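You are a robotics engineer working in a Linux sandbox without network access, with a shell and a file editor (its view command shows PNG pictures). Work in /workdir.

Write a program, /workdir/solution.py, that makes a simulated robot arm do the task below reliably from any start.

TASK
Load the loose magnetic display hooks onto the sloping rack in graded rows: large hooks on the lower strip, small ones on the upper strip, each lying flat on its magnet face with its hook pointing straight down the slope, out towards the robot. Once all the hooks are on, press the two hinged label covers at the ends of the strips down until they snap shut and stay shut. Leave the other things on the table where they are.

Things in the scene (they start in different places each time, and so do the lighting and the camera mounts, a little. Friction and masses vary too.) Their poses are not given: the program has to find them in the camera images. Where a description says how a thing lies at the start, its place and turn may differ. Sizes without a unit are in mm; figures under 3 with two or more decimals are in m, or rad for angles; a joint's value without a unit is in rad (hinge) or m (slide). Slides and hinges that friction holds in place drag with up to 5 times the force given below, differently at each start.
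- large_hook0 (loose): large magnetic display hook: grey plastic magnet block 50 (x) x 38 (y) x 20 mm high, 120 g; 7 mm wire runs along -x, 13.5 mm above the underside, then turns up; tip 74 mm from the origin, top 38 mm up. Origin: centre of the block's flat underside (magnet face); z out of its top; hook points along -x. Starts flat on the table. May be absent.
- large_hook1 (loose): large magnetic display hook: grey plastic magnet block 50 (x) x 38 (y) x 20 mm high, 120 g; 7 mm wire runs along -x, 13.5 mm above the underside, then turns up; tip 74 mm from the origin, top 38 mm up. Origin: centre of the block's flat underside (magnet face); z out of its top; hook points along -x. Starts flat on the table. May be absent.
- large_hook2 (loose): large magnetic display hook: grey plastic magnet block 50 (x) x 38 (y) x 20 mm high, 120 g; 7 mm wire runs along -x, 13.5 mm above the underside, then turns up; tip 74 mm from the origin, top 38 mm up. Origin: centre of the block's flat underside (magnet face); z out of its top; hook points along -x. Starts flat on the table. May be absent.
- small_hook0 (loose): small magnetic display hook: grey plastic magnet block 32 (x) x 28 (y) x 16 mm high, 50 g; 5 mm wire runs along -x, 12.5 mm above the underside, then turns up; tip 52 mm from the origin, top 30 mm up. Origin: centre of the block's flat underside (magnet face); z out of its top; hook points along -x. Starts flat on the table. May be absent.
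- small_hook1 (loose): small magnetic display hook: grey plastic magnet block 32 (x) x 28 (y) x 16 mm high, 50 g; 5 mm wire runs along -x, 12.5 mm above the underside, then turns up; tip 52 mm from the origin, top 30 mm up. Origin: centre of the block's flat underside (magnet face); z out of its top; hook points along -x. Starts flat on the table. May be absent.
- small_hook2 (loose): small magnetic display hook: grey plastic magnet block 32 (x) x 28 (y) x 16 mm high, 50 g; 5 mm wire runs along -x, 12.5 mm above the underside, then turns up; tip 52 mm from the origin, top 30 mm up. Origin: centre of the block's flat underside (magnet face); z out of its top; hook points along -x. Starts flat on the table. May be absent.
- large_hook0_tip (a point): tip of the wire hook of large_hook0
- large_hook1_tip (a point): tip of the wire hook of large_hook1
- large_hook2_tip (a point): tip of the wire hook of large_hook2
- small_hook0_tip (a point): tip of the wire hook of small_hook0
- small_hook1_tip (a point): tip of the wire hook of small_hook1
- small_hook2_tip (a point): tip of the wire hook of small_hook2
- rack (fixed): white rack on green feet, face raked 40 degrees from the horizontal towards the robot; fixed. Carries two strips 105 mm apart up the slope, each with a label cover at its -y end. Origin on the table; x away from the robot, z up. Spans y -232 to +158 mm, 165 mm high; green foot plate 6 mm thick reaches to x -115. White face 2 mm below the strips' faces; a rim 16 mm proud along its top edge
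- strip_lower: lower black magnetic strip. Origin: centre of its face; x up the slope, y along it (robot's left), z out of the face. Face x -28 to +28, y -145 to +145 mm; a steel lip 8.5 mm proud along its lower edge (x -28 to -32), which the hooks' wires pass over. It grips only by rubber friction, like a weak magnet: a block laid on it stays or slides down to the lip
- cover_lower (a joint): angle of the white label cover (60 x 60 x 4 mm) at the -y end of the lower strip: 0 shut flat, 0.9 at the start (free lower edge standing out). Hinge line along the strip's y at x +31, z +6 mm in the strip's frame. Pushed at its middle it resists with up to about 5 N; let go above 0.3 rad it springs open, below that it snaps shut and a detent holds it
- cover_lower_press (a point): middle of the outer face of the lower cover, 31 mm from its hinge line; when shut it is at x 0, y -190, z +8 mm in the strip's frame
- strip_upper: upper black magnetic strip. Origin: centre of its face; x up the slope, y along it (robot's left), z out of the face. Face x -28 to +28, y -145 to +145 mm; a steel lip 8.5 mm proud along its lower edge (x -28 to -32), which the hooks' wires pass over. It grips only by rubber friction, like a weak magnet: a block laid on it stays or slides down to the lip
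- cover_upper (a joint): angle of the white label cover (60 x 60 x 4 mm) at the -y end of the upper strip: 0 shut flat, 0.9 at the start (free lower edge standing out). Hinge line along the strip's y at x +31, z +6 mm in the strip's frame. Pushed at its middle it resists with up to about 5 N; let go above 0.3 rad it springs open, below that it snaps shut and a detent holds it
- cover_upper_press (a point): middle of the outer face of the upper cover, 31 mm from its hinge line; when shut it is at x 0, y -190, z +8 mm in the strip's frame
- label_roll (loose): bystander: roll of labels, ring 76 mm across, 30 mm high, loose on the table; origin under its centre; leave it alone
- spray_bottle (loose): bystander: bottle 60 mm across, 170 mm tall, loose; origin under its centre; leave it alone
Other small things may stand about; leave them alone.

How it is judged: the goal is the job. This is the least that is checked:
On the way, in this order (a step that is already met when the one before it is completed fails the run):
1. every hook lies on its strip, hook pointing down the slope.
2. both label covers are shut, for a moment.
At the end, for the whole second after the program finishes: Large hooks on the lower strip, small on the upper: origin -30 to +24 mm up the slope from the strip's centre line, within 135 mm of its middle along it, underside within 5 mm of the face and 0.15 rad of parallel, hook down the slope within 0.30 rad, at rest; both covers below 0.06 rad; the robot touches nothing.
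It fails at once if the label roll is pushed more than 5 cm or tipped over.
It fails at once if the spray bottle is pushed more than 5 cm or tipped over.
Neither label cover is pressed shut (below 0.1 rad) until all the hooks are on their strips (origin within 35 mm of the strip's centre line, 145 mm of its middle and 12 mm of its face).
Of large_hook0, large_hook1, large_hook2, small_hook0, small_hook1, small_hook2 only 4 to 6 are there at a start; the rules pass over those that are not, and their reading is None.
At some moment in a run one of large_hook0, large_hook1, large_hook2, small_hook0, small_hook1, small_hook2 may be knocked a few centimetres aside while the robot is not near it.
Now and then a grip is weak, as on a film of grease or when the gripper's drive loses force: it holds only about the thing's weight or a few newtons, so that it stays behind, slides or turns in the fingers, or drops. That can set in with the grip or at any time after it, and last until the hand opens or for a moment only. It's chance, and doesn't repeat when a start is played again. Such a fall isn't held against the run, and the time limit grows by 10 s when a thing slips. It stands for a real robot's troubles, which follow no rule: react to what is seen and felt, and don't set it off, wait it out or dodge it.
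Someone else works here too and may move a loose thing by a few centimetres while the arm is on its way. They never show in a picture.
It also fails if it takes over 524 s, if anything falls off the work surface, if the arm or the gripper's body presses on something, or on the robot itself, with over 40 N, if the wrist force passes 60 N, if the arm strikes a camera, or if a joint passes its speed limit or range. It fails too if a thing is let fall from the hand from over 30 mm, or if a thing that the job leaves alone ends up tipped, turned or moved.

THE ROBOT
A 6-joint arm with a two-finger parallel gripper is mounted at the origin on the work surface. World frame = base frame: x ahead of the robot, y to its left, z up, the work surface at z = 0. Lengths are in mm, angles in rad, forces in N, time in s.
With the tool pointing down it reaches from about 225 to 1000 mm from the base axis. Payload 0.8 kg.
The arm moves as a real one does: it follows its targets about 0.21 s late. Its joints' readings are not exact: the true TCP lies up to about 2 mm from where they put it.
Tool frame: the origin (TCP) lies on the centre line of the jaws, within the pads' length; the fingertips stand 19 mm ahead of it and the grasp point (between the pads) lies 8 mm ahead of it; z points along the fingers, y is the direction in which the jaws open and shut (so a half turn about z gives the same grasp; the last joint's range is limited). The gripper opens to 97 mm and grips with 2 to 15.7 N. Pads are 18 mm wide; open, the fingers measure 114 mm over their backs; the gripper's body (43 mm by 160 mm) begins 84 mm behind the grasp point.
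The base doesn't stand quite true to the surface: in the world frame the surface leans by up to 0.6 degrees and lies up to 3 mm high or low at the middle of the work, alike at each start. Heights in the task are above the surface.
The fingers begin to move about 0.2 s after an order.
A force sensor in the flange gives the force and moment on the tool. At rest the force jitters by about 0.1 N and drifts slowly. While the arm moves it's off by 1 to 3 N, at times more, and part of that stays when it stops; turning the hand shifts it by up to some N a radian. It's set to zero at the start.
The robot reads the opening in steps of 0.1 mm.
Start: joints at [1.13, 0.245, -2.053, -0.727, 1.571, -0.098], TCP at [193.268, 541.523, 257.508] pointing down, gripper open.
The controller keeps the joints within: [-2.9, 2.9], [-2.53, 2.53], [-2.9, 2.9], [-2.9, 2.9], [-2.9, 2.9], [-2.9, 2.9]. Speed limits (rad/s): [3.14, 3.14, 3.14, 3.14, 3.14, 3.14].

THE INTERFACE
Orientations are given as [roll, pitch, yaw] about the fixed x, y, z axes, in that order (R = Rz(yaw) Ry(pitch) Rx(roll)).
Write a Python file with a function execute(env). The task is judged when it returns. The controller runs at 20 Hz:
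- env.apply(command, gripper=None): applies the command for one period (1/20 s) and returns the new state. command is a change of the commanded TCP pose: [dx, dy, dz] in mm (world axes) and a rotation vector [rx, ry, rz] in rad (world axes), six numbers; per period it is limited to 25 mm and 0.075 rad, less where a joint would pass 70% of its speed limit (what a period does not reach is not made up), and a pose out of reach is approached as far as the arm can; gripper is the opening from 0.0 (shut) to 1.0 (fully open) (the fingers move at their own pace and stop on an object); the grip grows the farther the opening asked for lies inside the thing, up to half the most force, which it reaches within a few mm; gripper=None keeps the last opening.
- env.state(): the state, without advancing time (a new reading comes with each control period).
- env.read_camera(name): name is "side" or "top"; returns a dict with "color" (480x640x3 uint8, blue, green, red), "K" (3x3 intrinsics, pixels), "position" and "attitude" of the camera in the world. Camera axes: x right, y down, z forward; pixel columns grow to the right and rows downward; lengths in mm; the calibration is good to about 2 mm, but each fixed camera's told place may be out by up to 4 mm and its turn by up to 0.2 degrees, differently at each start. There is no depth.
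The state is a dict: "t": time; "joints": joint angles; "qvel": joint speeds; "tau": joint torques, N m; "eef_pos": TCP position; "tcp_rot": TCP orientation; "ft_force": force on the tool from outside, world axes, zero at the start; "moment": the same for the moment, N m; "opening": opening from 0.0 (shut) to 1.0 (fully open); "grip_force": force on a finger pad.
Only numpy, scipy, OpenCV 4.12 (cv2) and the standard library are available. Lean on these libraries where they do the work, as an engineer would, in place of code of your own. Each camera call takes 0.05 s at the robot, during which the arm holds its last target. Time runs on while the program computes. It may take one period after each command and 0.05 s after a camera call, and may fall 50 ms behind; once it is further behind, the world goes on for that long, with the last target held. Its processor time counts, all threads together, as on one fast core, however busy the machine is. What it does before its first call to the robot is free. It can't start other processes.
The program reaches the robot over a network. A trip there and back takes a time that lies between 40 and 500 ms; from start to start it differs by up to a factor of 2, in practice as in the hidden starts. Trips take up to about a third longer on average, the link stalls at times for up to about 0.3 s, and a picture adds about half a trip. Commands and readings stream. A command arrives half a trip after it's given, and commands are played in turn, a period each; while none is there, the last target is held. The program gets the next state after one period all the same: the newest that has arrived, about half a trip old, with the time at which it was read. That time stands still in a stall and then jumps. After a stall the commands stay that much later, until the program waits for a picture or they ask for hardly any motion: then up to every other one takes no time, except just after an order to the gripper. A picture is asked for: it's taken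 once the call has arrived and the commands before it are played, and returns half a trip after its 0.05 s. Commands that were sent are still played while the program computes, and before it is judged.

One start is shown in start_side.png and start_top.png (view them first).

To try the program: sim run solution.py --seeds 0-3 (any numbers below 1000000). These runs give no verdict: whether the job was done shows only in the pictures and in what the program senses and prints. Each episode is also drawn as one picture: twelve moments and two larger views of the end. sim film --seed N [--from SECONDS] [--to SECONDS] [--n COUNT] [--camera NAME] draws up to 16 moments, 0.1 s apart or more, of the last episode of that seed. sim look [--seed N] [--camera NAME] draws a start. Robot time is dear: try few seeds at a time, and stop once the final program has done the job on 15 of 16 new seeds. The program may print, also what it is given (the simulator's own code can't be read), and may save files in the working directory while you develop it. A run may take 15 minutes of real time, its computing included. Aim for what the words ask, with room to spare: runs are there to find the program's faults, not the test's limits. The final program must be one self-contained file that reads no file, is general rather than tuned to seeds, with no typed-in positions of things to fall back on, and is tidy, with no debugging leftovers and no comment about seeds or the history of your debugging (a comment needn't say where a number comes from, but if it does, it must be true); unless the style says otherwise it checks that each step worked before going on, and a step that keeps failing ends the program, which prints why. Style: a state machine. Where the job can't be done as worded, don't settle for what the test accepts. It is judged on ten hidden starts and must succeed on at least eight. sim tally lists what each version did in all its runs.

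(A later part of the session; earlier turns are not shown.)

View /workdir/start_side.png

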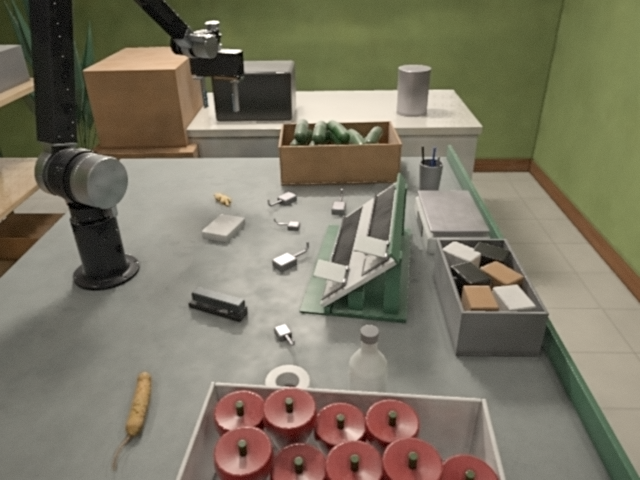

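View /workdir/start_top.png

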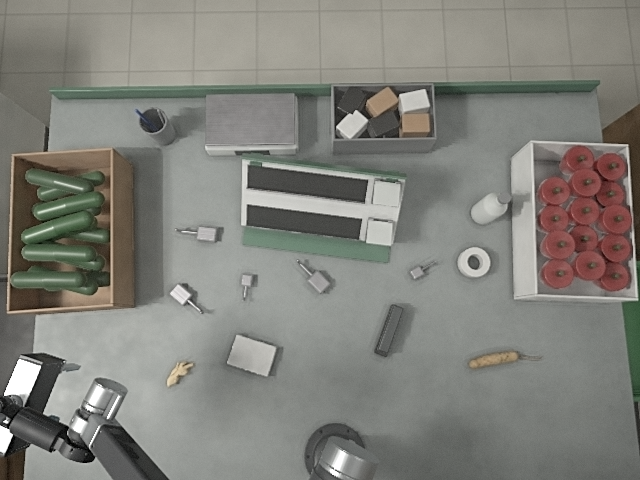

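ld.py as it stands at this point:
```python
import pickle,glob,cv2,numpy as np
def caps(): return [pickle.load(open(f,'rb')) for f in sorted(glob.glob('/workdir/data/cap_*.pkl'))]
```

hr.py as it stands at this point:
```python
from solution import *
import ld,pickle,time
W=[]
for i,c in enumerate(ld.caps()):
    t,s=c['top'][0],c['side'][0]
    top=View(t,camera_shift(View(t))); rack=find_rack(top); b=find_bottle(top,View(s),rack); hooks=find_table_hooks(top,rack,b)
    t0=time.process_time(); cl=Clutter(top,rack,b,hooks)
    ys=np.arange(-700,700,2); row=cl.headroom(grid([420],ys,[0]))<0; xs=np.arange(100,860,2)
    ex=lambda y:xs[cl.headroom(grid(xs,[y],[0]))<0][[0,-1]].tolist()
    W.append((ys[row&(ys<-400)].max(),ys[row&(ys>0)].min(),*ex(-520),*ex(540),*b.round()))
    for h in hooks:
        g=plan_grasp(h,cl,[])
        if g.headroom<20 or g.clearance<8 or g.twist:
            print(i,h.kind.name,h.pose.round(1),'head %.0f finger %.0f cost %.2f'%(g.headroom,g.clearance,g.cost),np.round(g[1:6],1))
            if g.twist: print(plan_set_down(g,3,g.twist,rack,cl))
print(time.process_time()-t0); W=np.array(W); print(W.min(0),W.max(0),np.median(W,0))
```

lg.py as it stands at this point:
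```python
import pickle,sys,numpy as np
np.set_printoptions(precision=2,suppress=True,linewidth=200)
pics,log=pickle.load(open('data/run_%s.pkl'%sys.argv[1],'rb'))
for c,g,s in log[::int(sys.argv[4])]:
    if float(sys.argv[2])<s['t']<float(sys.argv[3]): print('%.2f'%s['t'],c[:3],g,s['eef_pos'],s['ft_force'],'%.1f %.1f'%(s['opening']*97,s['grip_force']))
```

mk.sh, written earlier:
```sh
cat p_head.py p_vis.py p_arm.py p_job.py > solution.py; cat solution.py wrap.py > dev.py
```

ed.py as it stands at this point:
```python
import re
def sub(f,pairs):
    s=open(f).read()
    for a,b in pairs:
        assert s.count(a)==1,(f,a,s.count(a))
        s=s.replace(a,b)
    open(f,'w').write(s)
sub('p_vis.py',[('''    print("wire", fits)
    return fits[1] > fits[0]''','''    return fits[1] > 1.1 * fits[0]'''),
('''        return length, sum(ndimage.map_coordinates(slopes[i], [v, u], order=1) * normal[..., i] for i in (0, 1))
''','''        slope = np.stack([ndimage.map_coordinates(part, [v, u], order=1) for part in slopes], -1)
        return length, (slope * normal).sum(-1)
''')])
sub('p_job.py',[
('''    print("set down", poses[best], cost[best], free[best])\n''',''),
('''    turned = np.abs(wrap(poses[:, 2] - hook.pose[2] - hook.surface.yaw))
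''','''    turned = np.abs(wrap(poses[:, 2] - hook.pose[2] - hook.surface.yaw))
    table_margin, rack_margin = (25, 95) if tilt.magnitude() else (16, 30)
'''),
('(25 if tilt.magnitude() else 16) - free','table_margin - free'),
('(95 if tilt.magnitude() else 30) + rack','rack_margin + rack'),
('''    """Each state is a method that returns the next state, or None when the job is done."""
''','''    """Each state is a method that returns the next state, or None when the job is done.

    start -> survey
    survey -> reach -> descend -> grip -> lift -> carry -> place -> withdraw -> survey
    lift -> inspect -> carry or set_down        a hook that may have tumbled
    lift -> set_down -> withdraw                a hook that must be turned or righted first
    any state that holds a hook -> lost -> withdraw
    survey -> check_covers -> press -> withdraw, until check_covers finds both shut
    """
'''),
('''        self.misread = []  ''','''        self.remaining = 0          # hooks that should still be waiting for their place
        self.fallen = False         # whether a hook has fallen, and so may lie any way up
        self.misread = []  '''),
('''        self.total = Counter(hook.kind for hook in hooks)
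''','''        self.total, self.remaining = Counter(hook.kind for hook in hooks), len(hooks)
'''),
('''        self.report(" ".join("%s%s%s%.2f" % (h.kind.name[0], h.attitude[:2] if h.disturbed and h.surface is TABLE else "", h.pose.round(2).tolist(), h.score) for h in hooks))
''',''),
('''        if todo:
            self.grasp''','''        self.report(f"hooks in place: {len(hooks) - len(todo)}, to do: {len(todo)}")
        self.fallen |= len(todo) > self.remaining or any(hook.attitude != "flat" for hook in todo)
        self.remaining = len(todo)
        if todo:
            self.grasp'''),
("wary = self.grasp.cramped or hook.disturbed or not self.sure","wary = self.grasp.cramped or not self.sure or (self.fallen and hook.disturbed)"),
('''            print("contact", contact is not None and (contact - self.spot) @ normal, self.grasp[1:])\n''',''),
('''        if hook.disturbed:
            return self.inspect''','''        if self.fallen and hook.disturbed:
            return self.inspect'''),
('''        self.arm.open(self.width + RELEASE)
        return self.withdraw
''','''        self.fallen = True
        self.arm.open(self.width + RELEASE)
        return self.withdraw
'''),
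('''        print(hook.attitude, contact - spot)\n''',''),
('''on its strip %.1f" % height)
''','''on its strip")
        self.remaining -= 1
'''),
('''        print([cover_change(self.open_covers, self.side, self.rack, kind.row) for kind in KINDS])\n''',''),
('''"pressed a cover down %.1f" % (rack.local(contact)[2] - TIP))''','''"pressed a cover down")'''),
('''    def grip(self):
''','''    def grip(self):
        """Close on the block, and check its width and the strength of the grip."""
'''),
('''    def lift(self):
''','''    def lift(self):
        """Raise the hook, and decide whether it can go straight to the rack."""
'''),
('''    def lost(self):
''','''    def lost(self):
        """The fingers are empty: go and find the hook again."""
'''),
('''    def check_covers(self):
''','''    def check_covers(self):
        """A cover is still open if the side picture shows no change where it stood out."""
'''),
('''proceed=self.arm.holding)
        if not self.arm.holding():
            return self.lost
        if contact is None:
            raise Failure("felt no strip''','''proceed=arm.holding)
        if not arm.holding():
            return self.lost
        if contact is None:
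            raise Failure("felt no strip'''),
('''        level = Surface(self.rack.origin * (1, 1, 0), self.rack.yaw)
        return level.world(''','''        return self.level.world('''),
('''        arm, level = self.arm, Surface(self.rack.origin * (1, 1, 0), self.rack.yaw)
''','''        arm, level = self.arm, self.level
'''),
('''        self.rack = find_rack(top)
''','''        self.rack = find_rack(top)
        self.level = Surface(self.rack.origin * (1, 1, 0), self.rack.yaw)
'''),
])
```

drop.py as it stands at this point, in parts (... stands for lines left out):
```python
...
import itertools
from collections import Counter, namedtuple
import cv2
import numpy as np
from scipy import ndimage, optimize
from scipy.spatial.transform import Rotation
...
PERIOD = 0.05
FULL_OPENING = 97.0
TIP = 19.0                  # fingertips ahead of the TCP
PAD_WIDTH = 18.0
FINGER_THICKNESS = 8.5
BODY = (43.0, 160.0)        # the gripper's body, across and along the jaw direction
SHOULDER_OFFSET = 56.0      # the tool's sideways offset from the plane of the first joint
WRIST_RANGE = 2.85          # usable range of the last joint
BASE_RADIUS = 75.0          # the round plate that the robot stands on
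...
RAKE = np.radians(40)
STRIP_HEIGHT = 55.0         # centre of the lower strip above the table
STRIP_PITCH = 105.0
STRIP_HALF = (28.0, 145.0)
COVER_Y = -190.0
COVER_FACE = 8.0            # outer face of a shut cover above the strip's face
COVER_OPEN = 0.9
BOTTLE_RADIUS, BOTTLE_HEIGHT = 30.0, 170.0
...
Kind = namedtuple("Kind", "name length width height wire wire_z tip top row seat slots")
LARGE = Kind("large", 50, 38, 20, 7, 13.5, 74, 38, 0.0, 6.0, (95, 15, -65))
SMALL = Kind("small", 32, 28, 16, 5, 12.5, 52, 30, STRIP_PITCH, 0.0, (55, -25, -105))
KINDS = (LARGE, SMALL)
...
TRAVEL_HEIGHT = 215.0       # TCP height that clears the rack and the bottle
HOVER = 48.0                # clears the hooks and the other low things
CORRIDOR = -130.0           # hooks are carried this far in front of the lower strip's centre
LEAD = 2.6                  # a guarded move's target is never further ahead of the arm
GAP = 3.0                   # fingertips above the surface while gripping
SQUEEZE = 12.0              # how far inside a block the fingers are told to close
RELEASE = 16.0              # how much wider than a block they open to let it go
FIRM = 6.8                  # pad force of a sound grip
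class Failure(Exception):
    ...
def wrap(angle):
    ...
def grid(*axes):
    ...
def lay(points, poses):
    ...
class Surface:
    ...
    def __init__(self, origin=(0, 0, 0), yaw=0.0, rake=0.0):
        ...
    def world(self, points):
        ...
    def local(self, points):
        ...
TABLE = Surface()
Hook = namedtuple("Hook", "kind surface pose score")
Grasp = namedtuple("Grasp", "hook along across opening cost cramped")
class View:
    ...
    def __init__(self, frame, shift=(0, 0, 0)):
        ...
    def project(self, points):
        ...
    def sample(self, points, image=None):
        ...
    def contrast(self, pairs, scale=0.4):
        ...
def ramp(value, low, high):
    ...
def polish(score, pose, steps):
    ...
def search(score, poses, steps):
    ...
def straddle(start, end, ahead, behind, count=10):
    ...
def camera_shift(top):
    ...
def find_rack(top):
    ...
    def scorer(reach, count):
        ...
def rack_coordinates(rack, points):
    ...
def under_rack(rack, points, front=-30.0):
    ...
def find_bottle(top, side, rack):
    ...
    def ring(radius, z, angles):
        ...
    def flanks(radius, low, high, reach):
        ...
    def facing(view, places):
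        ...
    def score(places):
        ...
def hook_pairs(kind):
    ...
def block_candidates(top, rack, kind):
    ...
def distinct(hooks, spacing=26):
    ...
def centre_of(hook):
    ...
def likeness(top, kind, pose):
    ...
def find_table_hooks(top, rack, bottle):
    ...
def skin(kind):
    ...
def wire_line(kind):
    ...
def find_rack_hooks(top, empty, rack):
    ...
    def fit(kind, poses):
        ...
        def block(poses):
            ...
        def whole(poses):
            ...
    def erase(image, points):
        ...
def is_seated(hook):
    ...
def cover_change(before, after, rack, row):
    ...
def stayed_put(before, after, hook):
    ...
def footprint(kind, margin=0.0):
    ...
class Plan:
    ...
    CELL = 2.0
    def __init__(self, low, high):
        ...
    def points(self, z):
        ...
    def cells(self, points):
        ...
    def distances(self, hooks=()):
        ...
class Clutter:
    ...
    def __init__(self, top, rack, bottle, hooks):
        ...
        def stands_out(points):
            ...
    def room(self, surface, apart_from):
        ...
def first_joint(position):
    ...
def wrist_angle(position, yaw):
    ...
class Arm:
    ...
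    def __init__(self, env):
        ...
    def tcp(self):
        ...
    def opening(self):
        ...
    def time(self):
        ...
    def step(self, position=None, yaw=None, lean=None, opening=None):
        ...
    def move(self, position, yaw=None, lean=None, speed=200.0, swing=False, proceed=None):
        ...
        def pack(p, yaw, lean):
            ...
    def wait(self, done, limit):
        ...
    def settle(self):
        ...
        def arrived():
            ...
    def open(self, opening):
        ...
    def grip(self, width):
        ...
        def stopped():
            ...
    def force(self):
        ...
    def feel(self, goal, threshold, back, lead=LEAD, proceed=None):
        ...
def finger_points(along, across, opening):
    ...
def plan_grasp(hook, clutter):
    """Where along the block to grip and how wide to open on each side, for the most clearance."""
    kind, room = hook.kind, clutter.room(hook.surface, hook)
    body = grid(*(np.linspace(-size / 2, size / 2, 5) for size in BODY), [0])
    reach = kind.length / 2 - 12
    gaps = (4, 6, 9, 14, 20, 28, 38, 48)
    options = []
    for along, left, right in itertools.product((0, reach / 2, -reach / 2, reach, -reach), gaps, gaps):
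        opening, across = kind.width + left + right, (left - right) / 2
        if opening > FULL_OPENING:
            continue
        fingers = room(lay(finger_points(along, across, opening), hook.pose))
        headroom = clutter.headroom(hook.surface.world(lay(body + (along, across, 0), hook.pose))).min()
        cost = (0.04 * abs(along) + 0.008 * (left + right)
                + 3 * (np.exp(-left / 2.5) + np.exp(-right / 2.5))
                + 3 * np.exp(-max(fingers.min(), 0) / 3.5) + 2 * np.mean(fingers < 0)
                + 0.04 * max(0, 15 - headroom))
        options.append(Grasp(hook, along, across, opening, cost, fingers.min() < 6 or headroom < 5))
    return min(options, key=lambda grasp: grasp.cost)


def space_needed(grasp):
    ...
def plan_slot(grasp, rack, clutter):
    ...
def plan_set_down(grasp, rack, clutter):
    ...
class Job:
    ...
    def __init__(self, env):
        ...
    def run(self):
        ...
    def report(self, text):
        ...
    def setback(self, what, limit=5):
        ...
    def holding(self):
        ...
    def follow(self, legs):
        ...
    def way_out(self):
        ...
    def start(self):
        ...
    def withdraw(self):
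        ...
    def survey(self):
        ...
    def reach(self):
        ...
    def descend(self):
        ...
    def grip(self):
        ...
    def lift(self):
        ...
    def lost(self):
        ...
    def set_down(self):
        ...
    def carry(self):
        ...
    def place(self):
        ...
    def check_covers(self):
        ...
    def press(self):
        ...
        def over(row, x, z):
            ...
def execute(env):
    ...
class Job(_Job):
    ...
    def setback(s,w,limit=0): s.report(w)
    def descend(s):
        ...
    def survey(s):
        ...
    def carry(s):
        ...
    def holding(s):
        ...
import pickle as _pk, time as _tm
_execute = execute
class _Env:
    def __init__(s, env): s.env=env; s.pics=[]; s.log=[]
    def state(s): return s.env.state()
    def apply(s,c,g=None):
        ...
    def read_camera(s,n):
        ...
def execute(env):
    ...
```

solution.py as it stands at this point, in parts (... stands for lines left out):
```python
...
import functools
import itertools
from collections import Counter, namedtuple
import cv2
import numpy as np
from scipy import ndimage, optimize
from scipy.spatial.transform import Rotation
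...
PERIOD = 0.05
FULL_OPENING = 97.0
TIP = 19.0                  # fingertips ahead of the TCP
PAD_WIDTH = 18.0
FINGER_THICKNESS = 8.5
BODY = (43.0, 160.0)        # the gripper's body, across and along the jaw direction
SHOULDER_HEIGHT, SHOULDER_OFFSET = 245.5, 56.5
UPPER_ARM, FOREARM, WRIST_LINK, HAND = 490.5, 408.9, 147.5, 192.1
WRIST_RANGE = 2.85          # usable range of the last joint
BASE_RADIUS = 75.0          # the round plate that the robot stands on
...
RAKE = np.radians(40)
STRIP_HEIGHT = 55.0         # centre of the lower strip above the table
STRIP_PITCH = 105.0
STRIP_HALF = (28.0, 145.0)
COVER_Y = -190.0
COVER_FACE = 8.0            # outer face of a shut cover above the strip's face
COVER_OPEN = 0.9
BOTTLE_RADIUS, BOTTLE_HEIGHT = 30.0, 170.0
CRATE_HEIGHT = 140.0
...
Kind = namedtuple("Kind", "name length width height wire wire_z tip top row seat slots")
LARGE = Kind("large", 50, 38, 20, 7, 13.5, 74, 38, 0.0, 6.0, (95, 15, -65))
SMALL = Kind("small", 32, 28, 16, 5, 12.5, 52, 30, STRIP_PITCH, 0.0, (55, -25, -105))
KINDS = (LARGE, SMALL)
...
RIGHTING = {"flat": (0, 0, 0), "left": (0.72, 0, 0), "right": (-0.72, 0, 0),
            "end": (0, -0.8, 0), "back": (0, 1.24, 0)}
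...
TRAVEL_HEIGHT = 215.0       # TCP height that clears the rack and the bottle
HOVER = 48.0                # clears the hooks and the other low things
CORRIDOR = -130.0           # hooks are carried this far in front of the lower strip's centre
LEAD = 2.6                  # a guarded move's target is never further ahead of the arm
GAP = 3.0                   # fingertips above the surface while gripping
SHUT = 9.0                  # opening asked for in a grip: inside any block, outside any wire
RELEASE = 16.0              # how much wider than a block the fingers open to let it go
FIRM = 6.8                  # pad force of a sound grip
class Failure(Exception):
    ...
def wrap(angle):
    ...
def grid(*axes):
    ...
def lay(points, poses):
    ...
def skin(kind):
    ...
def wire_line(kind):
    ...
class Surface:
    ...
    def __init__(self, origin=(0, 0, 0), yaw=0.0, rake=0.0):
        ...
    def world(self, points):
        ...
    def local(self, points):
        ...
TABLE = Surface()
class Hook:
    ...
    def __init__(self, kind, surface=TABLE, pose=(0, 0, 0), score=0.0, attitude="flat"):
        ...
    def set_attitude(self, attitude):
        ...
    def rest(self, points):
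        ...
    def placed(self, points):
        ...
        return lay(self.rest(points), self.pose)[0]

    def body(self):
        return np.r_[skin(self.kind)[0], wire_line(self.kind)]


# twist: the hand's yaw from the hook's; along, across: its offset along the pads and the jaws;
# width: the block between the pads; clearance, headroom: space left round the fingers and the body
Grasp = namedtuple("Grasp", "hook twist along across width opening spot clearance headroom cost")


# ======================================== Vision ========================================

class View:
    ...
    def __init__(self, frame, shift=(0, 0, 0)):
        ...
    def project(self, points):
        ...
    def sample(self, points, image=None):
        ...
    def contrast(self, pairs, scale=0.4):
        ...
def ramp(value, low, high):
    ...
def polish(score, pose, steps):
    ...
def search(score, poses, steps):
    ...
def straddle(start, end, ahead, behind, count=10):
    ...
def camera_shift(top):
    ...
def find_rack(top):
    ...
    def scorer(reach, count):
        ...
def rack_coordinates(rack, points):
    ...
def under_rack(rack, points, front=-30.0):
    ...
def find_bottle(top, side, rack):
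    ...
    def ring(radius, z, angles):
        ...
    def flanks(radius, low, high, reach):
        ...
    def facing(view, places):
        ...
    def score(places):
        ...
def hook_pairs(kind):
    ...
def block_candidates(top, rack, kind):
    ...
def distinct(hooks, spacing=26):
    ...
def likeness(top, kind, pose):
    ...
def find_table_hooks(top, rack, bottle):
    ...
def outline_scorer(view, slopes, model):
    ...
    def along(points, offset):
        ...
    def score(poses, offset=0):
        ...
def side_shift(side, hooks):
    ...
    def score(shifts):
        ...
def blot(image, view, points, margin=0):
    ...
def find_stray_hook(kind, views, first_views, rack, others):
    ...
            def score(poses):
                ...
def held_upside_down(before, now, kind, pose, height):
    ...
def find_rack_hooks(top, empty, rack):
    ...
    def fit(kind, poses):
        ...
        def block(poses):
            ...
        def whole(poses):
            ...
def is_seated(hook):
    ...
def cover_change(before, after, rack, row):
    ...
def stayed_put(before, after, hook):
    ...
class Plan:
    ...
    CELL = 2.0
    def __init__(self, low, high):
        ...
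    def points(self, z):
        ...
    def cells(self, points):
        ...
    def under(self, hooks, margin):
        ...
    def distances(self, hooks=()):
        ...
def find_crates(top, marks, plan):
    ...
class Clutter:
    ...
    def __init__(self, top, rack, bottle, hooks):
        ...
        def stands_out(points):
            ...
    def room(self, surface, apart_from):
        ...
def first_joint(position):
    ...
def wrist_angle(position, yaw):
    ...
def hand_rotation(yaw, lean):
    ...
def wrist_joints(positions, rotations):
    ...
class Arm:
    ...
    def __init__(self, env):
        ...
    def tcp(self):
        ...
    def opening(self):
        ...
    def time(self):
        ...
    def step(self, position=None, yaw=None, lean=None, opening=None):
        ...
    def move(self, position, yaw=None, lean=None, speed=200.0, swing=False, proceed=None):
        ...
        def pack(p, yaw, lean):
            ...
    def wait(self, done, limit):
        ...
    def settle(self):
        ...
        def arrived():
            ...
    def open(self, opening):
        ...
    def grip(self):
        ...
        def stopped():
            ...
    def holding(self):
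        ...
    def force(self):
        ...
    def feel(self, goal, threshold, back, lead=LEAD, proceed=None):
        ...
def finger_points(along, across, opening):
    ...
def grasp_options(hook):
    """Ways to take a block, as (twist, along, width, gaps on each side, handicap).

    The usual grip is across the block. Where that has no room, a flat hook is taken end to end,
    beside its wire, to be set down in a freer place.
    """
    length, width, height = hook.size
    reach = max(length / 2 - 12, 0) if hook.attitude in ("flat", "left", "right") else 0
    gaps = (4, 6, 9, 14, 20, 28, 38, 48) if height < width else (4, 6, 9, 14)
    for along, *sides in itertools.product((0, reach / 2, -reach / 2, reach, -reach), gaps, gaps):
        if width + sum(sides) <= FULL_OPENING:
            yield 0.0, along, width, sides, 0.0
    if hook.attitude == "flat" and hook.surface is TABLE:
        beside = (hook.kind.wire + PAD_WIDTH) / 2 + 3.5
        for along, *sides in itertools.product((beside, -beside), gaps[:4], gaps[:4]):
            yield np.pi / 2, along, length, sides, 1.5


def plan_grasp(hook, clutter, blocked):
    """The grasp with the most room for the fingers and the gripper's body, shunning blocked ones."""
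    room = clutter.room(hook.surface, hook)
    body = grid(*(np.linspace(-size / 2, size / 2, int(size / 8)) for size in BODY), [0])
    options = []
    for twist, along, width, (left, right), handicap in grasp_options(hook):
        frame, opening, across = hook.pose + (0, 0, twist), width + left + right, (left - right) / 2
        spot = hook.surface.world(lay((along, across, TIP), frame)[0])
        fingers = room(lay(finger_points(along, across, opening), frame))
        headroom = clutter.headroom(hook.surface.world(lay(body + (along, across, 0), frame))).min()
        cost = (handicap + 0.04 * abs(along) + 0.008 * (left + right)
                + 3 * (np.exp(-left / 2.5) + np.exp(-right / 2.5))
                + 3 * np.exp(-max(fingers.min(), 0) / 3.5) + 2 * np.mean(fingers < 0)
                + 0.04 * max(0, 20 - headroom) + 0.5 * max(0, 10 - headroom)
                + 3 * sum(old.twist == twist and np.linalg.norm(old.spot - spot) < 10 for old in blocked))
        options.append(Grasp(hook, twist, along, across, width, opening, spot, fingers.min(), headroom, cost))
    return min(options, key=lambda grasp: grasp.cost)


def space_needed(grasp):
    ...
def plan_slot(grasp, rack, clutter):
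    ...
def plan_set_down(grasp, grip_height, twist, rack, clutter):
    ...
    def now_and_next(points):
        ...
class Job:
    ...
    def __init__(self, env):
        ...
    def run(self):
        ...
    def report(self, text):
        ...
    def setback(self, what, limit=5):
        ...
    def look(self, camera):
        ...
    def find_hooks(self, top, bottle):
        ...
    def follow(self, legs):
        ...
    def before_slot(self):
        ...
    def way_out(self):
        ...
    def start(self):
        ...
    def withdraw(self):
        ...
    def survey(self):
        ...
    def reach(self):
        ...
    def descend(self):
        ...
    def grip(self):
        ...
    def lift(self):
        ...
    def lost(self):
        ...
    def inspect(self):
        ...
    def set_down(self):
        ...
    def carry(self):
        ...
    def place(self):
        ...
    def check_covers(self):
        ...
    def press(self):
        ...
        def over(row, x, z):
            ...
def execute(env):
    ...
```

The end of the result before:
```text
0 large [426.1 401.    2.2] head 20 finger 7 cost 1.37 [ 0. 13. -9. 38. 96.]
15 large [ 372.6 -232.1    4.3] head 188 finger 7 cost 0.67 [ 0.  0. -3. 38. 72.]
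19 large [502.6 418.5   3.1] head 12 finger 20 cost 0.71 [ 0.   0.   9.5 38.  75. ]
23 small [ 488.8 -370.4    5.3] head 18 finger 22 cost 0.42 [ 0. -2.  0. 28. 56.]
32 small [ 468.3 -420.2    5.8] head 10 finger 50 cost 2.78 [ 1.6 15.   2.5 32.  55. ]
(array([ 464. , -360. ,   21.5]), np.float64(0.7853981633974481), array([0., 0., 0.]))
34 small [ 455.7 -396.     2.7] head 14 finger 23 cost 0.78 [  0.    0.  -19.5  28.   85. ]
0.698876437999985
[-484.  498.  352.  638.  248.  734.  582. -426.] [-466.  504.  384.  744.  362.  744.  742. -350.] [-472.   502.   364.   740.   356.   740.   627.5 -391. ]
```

```bash
cd /workdir && for s in 30 31 32 33 34 35; do p=$(sim look --seed $s --camera top | sed 's/picture: //'); python3 -c "
import ld,cv2,numpy as np
a=ld.caps()[32]['top'][0]['color']; b=cv2.resize(cv2.imread('$p'),(640,480)); print($s,np.abs(a.astype(int)-b).mean())"; done
```

```text
30 35.77088216145833
31 28.483782552083333
32 2.021740451388889
33 29.412134331597223
34 32.99708767361111
35 29.179379340277777
```

```bash
cd /workdir && cat > first.py <<'E'

def execute(env):
    J=Job(env); s=J.start(); J.survey()
    odd=lambda: [g for g in (plan_grasp(h,J.clutter,J.blocked) for h in J.clutter.hooks if h.surface is TABLE) if g.twist or (J.last is not None and g.hook.disturbed and np.linalg.norm(g.hook.centre-J.last)<150)]
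    J.last=None
    try:
        while s:
            if s==J.survey:
                s=s(); o=odd()
                if not o: break
                J.grasp=o[0]; J.last=o[0].hook.centre; J.slot=plan_slot(J.grasp,J.rack,J.clutter); print(J.grasp.hook.kind.name,J.grasp.hook.pose,J.grasp[1:])
            else: s=s()
    except Failure as e: print('Stopped',e)
E
cat solution.py first.py wrap.py > t.py; sim run t.py --seeds 32,106; sim tally | tail -2
```

```text
seed 32: ran (103.37 s, 13.17 s of it while the program computed)
  peaks (forces smoothed over 0.04 s; joint_speed as a share of its limit): {'wrist_N': 29.29, 'joint_speed': 0.52}; upsets: ['small_hook1 knocked at 25.4 s']
  printed:
    [  0.8 s] found 3 large and 3 small hooks
    [  0.8 s] hooks in place: 0, to do: 6
    [  0.8 s] hooks in place: 0, to do: 6
    small [ 468.31644744 -420.29937815    5.79333763] (1.5707963267948966, 15.0, 2.5, np.float64(32.0), np.float64(55.0), array([ 473.16780832, -405.8870814 ,   19.        ]), np.float64(50.039984012787215), np.float64(10.0), np.float64(2.777066611822321))
    [ 52.8 s] a small hook had to be set down again
    [ 58.5 s] hooks in place: 0, to do: 6
    small [ 452.32246233 -370.33537551    5.52922956] (0.0, 0, 0.0, np.float64(28.0), np.float64(56.0), array([ 452.32246233, -370.33537551,   19.        ]), np.float64(53.665631459994955), np.float64(28.0), np.float64(0.24618784005918865))
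    [ 94.3 s] laid a small hook on its strip
    [ 98.3 s] hooks in place: 1, to do: 5
    /workdir/data/run_300867.pkl
seed 106: ran (13.43 s, 7.42 s of it while the program computed)
  peaks (forces smoothed over 0.04 s; joint_speed as a share of its limit): {'wrist_N': 0.02, 'joint_speed': 0.0}
  printed:
    [  1.4 s] found 3 large and 2 small hooks
    [  1.4 s] hooks in place: 0, to do: 5
    [  1.4 s] hooks in place: 0, to do: 5
    /workdir/data/run_283090.pkl
seed 32 drawn, picture: /workdir/pics/film_83_32.png
2 run
version 11, t.py: 2 runs, on seeds 32,106; peak wrist force 29 N, highest fall 0 mm, largest shift of a thing to be left alone 0 mm
The program as it stands hasn't run.
```

```bash
cd /workdir && cat > b106.py <<'E'
from solution import *
import pickle
pics,log=pickle.load(open('data/run_283090.pkl','rb')); t,s=pics[0][1],pics[1][1]
top=View(t,camera_shift(View(t))); side=View(s); rack=find_rack(top); b=find_bottle(top,side,rack); hooks=find_table_hooks(top,rack,b); cl=Clutter(top,rack,b,hooks); print(b)
a=cv2.resize(t['color'],None,fx=6,fy=6,interpolation=2); d=cv2.resize(s['color'],None,fx=6,fy=6,interpolation=2)
an=np.linspace(0,6.28,30)
for h in hooks: g=plan_grasp(h,cl,[]); print(h.pose,g[1:])
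for v,im in((top,a),(side,d)):
    for r,z in((30,0),(30,110),(13,170)): cv2.polylines(im,[(v.project(np.c_[b[0]+r*np.cos(an),b[1]+r*np.sin(an),z+0*an])*6+2.5).astype(np.int32)],True,(0,0,255),1)
u,v=(top.project(np.r_[b,0])*6).astype(int); x,y=(side.project(np.r_[b,90])*6).astype(int)
cv2.imwrite('pics/z.png',np.hstack([a[v-300:v+450,u-350:u+350],d[y-375:y+375,x-350:x+350]]))
E
python3 b106.py
```

View /workdir/pics/z.png

```text
[ 641.27062988 -386.45288086]
[349.08395232 238.99376007   4.21290036] (0.0, 0, 0.0, np.float64(28.0), np.float64(56.0), array([349.08395232, 238.99376007,  19.        ]), np.float64(46.647615158762406), np.float64(213.80364823828427), np.float64(0.24619206760918202))
[ 418.06103607 -172.98789271    7.9288864 ] (0.0, 0, 0.0, np.float64(38.0), np.float64(66.0), array([ 418.06103607, -172.98789271,   19.        ]), np.float64(37.94733192202055), np.float64(213.66328650472454), np.float64(0.24624585813619773))
[442.20483681 -87.31697749   5.44450573] (0.0, 0, 0.0, np.float64(28.0), np.float64(56.0), array([442.20483681, -87.31697749,  19.        ]), np.float64(28.071337695236398), np.float64(304.059204761178), np.float64(0.24717326541568396))
[ 548.09448569 -395.11470286    4.778313  ] (0.0, 0, -21.0, np.float64(38.0), np.float64(92.0), array([ 527.14010191, -396.49810463,   19.        ]), np.float64(-29.120439557122072), np.float64(6.0), np.float64(7.264153873629782))
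[535.54889793 445.58305749   8.35318095] (0.0, np.float64(-6.5), 19.5, np.float64(38.0), np.float64(95.0), array([521.54025573, 430.54118447,  19.        ]), np.float64(36.0), np.float64(12.0), np.float64(1.118073532152394))
```

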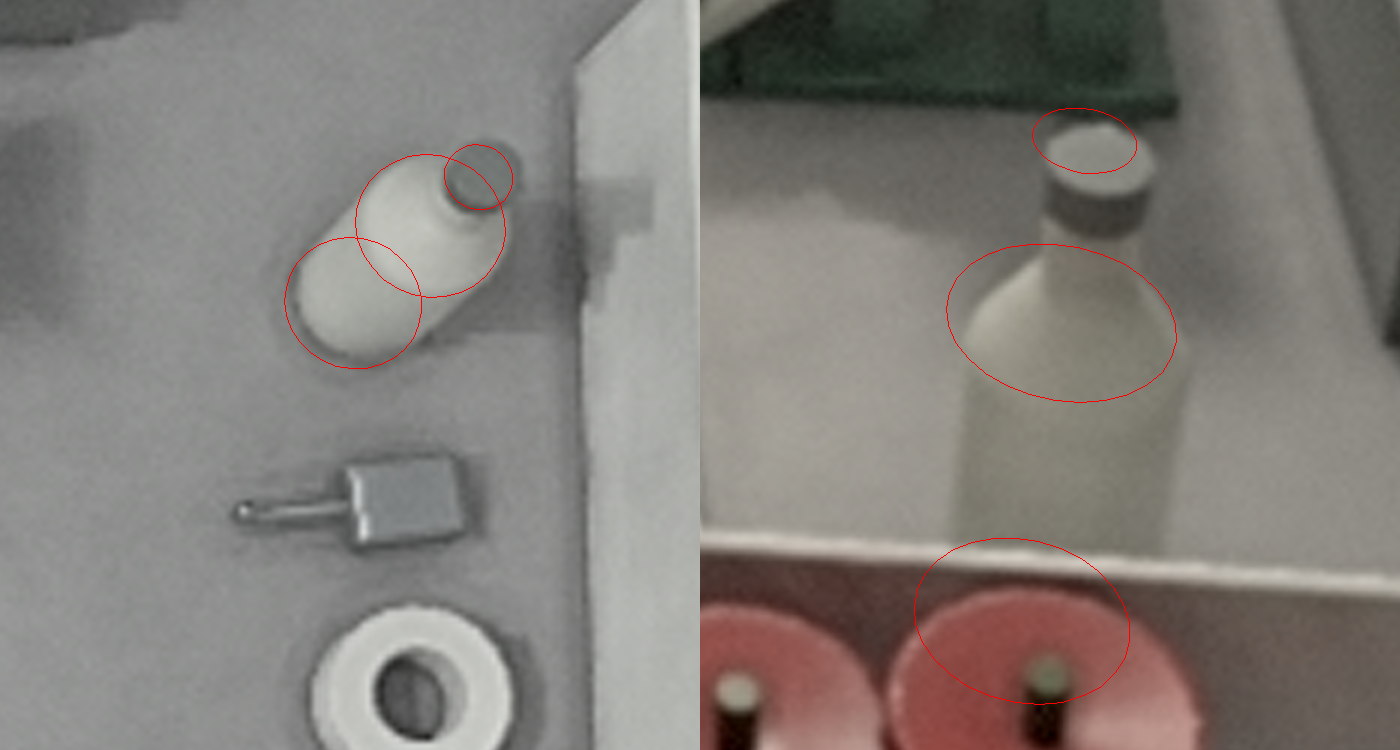

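```bash
cd /workdir && cat > ed3.py <<'E'
exec(open('ed.py').read().split("sub('p_vis.py'")[0])
sub('p_job.py',[
('''        for along, *sides in itertools.product((beside, -beside), gaps[:4], gaps[:4]):
''','''        gaps = [gap for gap in gaps if gap < 0.65 * length]
        for along, *sides in itertools.product((beside, -beside), gaps, gaps):
'''),
('''            yield np.pi / 2, along, length, sides, 1.5''','''            yield np.pi / 2, along, length, sides, 1.5'''),
('''        if width + sum(sides) <= FULL_OPENING:
            yield 0.0, along, width, sides, 0.0''','''        yield 0.0, along, width, sides, 0.0'''),
('''        spot = hook.surface.world(lay((along, across, TIP), frame)[0])
''','''        if opening > FULL_OPENING:
            continue
        spot = hook.surface.world(lay((along, across, TIP), frame)[0])
'''),
('''        fingers = room(lay(finger_points(along, across, opening), frame))
''','''        clearance = room(lay(finger_points(along, across, opening), frame)).min()
'''),
("3 * np.exp(-max(fingers.min(), 0) / 3.5) + 2 * np.mean(fingers < 0)","3 * np.exp(-max(clearance, 0) / 3.5) + 0.3 * max(0, -clearance)"),
("fingers.min(), headroom","clearance, headroom"),
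])
E
python3 ed3.py; sh mk.sh; python3 b106.py | sed -n 5p; python3 hr.py; cat solution.py first.py wrap.py > t.py
```

```text
[ 548.09448569 -395.11470286    4.778313  ] (1.5707963267948966, 16.0, 11.0, np.float64(50.0), np.float64(84.0), array([ 563.33509145, -383.08457667,   19.        ]), np.float64(47.53945729601885), np.float64(8.0), np.float64(4.164198668875603))
0 large [426.1 401.    2.2] head 20 finger 7 cost 1.37 [ 0. 13. -9. 38. 96.]
15 large [ 372.6 -232.1    4.3] head 188 finger 7 cost 0.67 [ 0.  0. -3. 38. 72.]
19 large [502.6 418.5   3.1] head 12 finger 20 cost 0.71 [ 0.   0.   9.5 38.  75. ]
23 small [ 488.8 -370.4    5.3] head 18 finger 22 cost 0.42 [ 0. -2.  0. 28. 56.]
32 small [ 468.3 -420.2    5.8] head 12 finger 50 cost 2.73 [ 1.6 15.   5.5 32.  61. ]
(array([ 464. , -360. ,   21.5]), np.float64(0.7853981633974481), array([0., 0., 0.]))
34 small [ 455.7 -396.     2.7] head 14 finger 23 cost 0.78 [  0.    0.  -19.5  28.   85. ]
0.6581789530000037
[-484.  498.  352.  638.  248.  734.  582. -426.] [-466.  504.  384.  744.  362.  744.  742. -350.] [-472.   502.   364.   740.   356.   740.   627.5 -391. ]
```

```bash
cd /workdir && sim run t.py --seeds 106; sim tally | tail -2; sim film --seed 106 --from 30 --to 62 --n 12 --camera side
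```

```text
seed 106: ran (71.14 s, 10.07 s of it while the program computed)
  peaks (forces smoothed over 0.04 s; joint_speed as a share of its limit): {'wrist_N': 17.71, 'joint_speed': 0.34}; upsets: ['large_hook1 knocked at 61.4 s']
  printed:
    [  1.4 s] found 3 large and 2 small hooks
    [  1.4 s] hooks in place: 0, to do: 5
    [  1.4 s] hooks in place: 0, to do: 5
    large [ 548.05582718 -395.14637096    4.77731835] (1.5707963267948966, 16.0, 11.0, np.float64(50.0), np.float64(84.0), array([ 563.30839113, -383.13140976,   19.        ]), np.float64(48.0), np.float64(8.0), np.float64(4.1641982020326616))
    [ 60.5 s] a large hook had to be set down again
    [ 65.7 s] hooks in place: 0, to do: 5
    /workdir/data/run_283090.pkl
seed 106 drawn, picture: /workdir/pics/film_84_106.png
1 run
version 12, t.py: 1 runs, on seeds 106; peak wrist force 18 N, highest fall 0 mm, largest shift of a thing to be left alone 0 mm
The program as it stands hasn't run.
picture: /workdir/pics/part_20_106.png
```

View /workdir/pics/film_84_106.png

```bash
cd /workdir && python3 lg.py 283090 10 62 20
```

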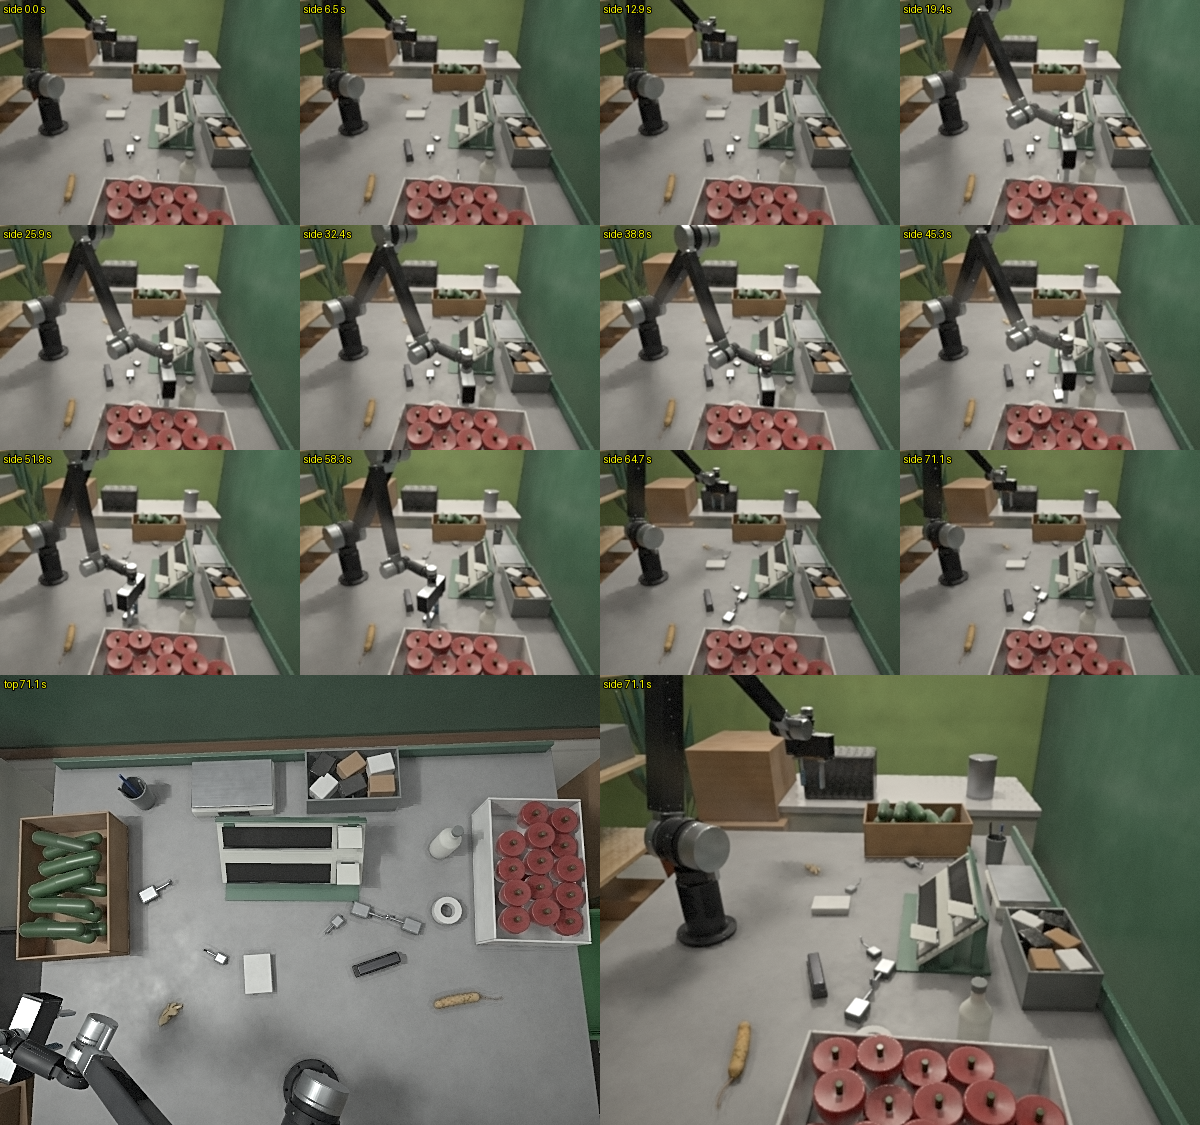

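```text
11.58 [0. 0. 0.] 0.865979381443299 [193.08 541.1  256.73] [-0.08 -0.11  0.06] 97.0 0.0
12.60 [13.18 -7.28 -0.58] None [210.63 536.52 258.4 ] [-0.98  0.03 -0.01] 84.0 0.0
13.58 [  9.09 -21.    -0.83] None [421.82 427.31 248.84] [ 0.59 -0.34  1.01] 84.0 0.0
14.59 [ -4.18 -16.46  -0.58] None [635.45  74.75 233.59] [ 1.51 -2.88  1.01] 84.0 0.0
15.59 [ 0.    0.   -0.86] None [ 604.48 -297.78  220.96] [ 3.78 -0.27  1.31] 84.0 0.0
16.61 [0. 0. 0.] None [ 565.77 -384.06  184.1 ] [ 2.82 -1.59  0.34] 84.0 0.0
18.32 [ 0.    0.   -0.89] None [ 563.5  -382.72  114.26] [ 3.15 -1.77  0.86] 84.0 0.0
19.32 [0. 0. 0.] None [ 563.29 -382.55   88.87] [ 2.84 -1.54  0.35] 84.0 0.0
20.32 [ 0.   0.  -0.5] None [ 563.55 -382.76   77.83] [ 2.88 -1.95  0.62] 84.0 0.0
21.20 [ 0.    0.   -0.03] None [ 563.55 -382.76   75.7 ] [ 3.27 -1.45  0.14] 84.0 0.0
22.32 [ 0.   0.  -0.3] None [ 563.37 -382.53   71.72] [ 3.17 -1.97  0.57] 84.0 0.0
23.32 [ 0.    0.   -0.05] None [ 563.49 -382.63   68.95] [ 2.97 -1.88  0.4 ] 84.0 0.0
24.30 [ 0.    0.   -0.17] None [ 563.59 -382.71   66.36] [ 3.03 -2.24  1.01] 84.0 0.0
25.32 [ 0.    0.   -0.19] None [ 563.62 -382.82   63.3 ] [ 3.17 -1.68  0.69] 84.0 0.0
26.31 [ 0.    0.   -0.12] None [ 563.67 -382.86   60.37] [ 2.86 -1.62  0.26] 84.0 0.0
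27.32 [ 0.    0.   -0.14] None [ 563.25 -382.52   57.18] [ 3.13 -1.68  1.23] 84.0 0.0
28.20 [ 0.    0.   -0.08] None [ 563.26 -382.54   54.45] [ 3.1  -1.49  0.66] 84.0 0.0
29.30 [ 0.    0.   -0.19] None [ 563.24 -382.52   50.7 ] [ 3.74 -1.28  0.89] 84.0 0.0
30.26 [ 0.    0.   -0.06] None [ 563.22 -382.5    47.85] [ 2.98 -1.94  0.88] 84.0 0.0
31.30 [ 0.    0.   -0.06] None [ 563.49 -382.72   44.82] [ 3.12 -1.82  0.46] 84.0 0.0
32.28 [ 0.   0.  -0.2] None [ 563.64 -382.85   42.11] [ 2.96 -1.74  1.22] 84.0 0.0
33.32 [ 0.    0.   -0.19] None [ 563.53 -382.76   38.79] [ 3.02 -1.96  0.46] 84.0 0.0
34.29 [ 0.    0.   -0.11] None [ 563.44 -382.68   36.01] [ 2.98 -1.1   1.33] 84.0 0.0
35.31 [ 0.   0.  -0.2] None [ 563.3  -382.56   32.56] [ 2.67 -2.21  1.18] 84.0 0.0
36.27 [ 0.    0.   -0.14] None [ 563.66 -382.86   29.88] [ 2.6  -1.83  0.38] 84.0 0.0
37.27 [ 0.    0.   -0.07] None [ 563.51 -382.73   27.  ] [ 3.11 -1.47  1.14] 84.0 0.0
38.30 [ 0.   0.  -0.1] None [ 563.31 -382.57   23.74] [ 2.97 -1.84  0.89] 84.0 0.0
39.33 [ 0.    0.   -0.14] None [ 563.61 -382.81   20.93] [ 3.39 -1.78  0.4 ] 84.0 0.0
40.32 [0. 0. 0.] None [ 563.66 -382.82   19.62] [-5.49  6.25 13.91] 83.9 6.5
41.23 [0. 0. 0.] None [ 564.14 -383.2    25.94] [ 3.07 -1.38  0.55] 84.0 0.0
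42.31 [0. 0. 0.] None [ 563.54 -382.72   23.32] [ 3.02 -2.24  0.78] 84.0 0.0
43.33 [0. 0. 0.] None [ 563.4  -382.62   22.52] [ 2.73 -2.22  0.2 ] 69.1 0.1
44.32 [0.   0.   7.61] None [ 563.4  -382.59   22.5 ] [ 2.64 -1.95  0.02] 50.8 7.8
45.67 [-10.5    0.41  -3.12] None [ 562.91 -382.2   109.15] [ 3.09 -1.78 -0.42] 50.8 7.8
46.75 [1.04 7.44 0.91] None [ 442.28 -378.85   74.71] [ 2.53 -1.55 -1.22] 50.8 7.8
47.74 [0. 0. 0.] None [ 438.48 -304.07   80.44] [ 3.63 -3.38 -0.26] 50.8 7.8
48.75 [ 0.    0.   -0.89] None [ 440.21 -299.55   80.27] [ 2.91 -3.72 -0.62] 50.8 7.8
49.75 [0. 0. 0.] None [ 440.   -299.37   36.63] [ 3.32 -3.13 -0.54] 50.8 7.8
50.70 [0. 0. 0.] None [ 439.89 -299.27   35.98] [ 3.35 -3.14 -0.13] 50.8 7.8
51.72 [ 0.    0.   -0.39] None [ 439.62 -299.04   31.34] [ 3.44 -3.05 -0.02] 50.8 7.8
52.76 [ 0.   0.  -0.1] None [ 440.2  -299.54   28.19] [ 3.9  -3.58 -0.66] 50.8 7.8
53.74 [ 0.    0.   -0.06] None [ 440.24 -299.57   25.12] [ 3.42 -3.11 -0.29] 50.8 7.8
54.75 [ 0.    0.   -0.05] None [ 440.46 -299.73   21.62] [ 3.02 -2.6   2.92] 50.8 7.8
55.73 [0. 0. 0.] None [ 441.03 -300.24   25.57] [ 3.77 -3.93 -0.48] 50.8 7.8
56.74 [0. 0. 0.] None [ 440.97 -300.19   27.73] [ 3.36 -2.26 -0.99] 50.8 7.8
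57.66 [0. 0. 0.] None [ 439.94 -299.31   23.02] [ 3.8  -2.73 -0.82] 50.8 7.8
58.76 [0.   0.   2.37] None [ 439.98 -299.44   23.11] [ 4.03 -2.93 -0.01] 66.7 0.0
59.75 [0.   0.   0.16] None [ 441.04 -300.35   43.33] [ 4.1  -3.2  -0.34] 66.7 0.0
60.70 [0.   0.   4.93] None [ 438.96 -298.57   82.23] [ 3.62 -3.04  0.06] 66.7 0.0
61.76 [ 5.77 10.28  0.5 ] None [ 439.99 -299.45  197.02] [ 4.3  -3.13  0.91] 66.7 0.0
```

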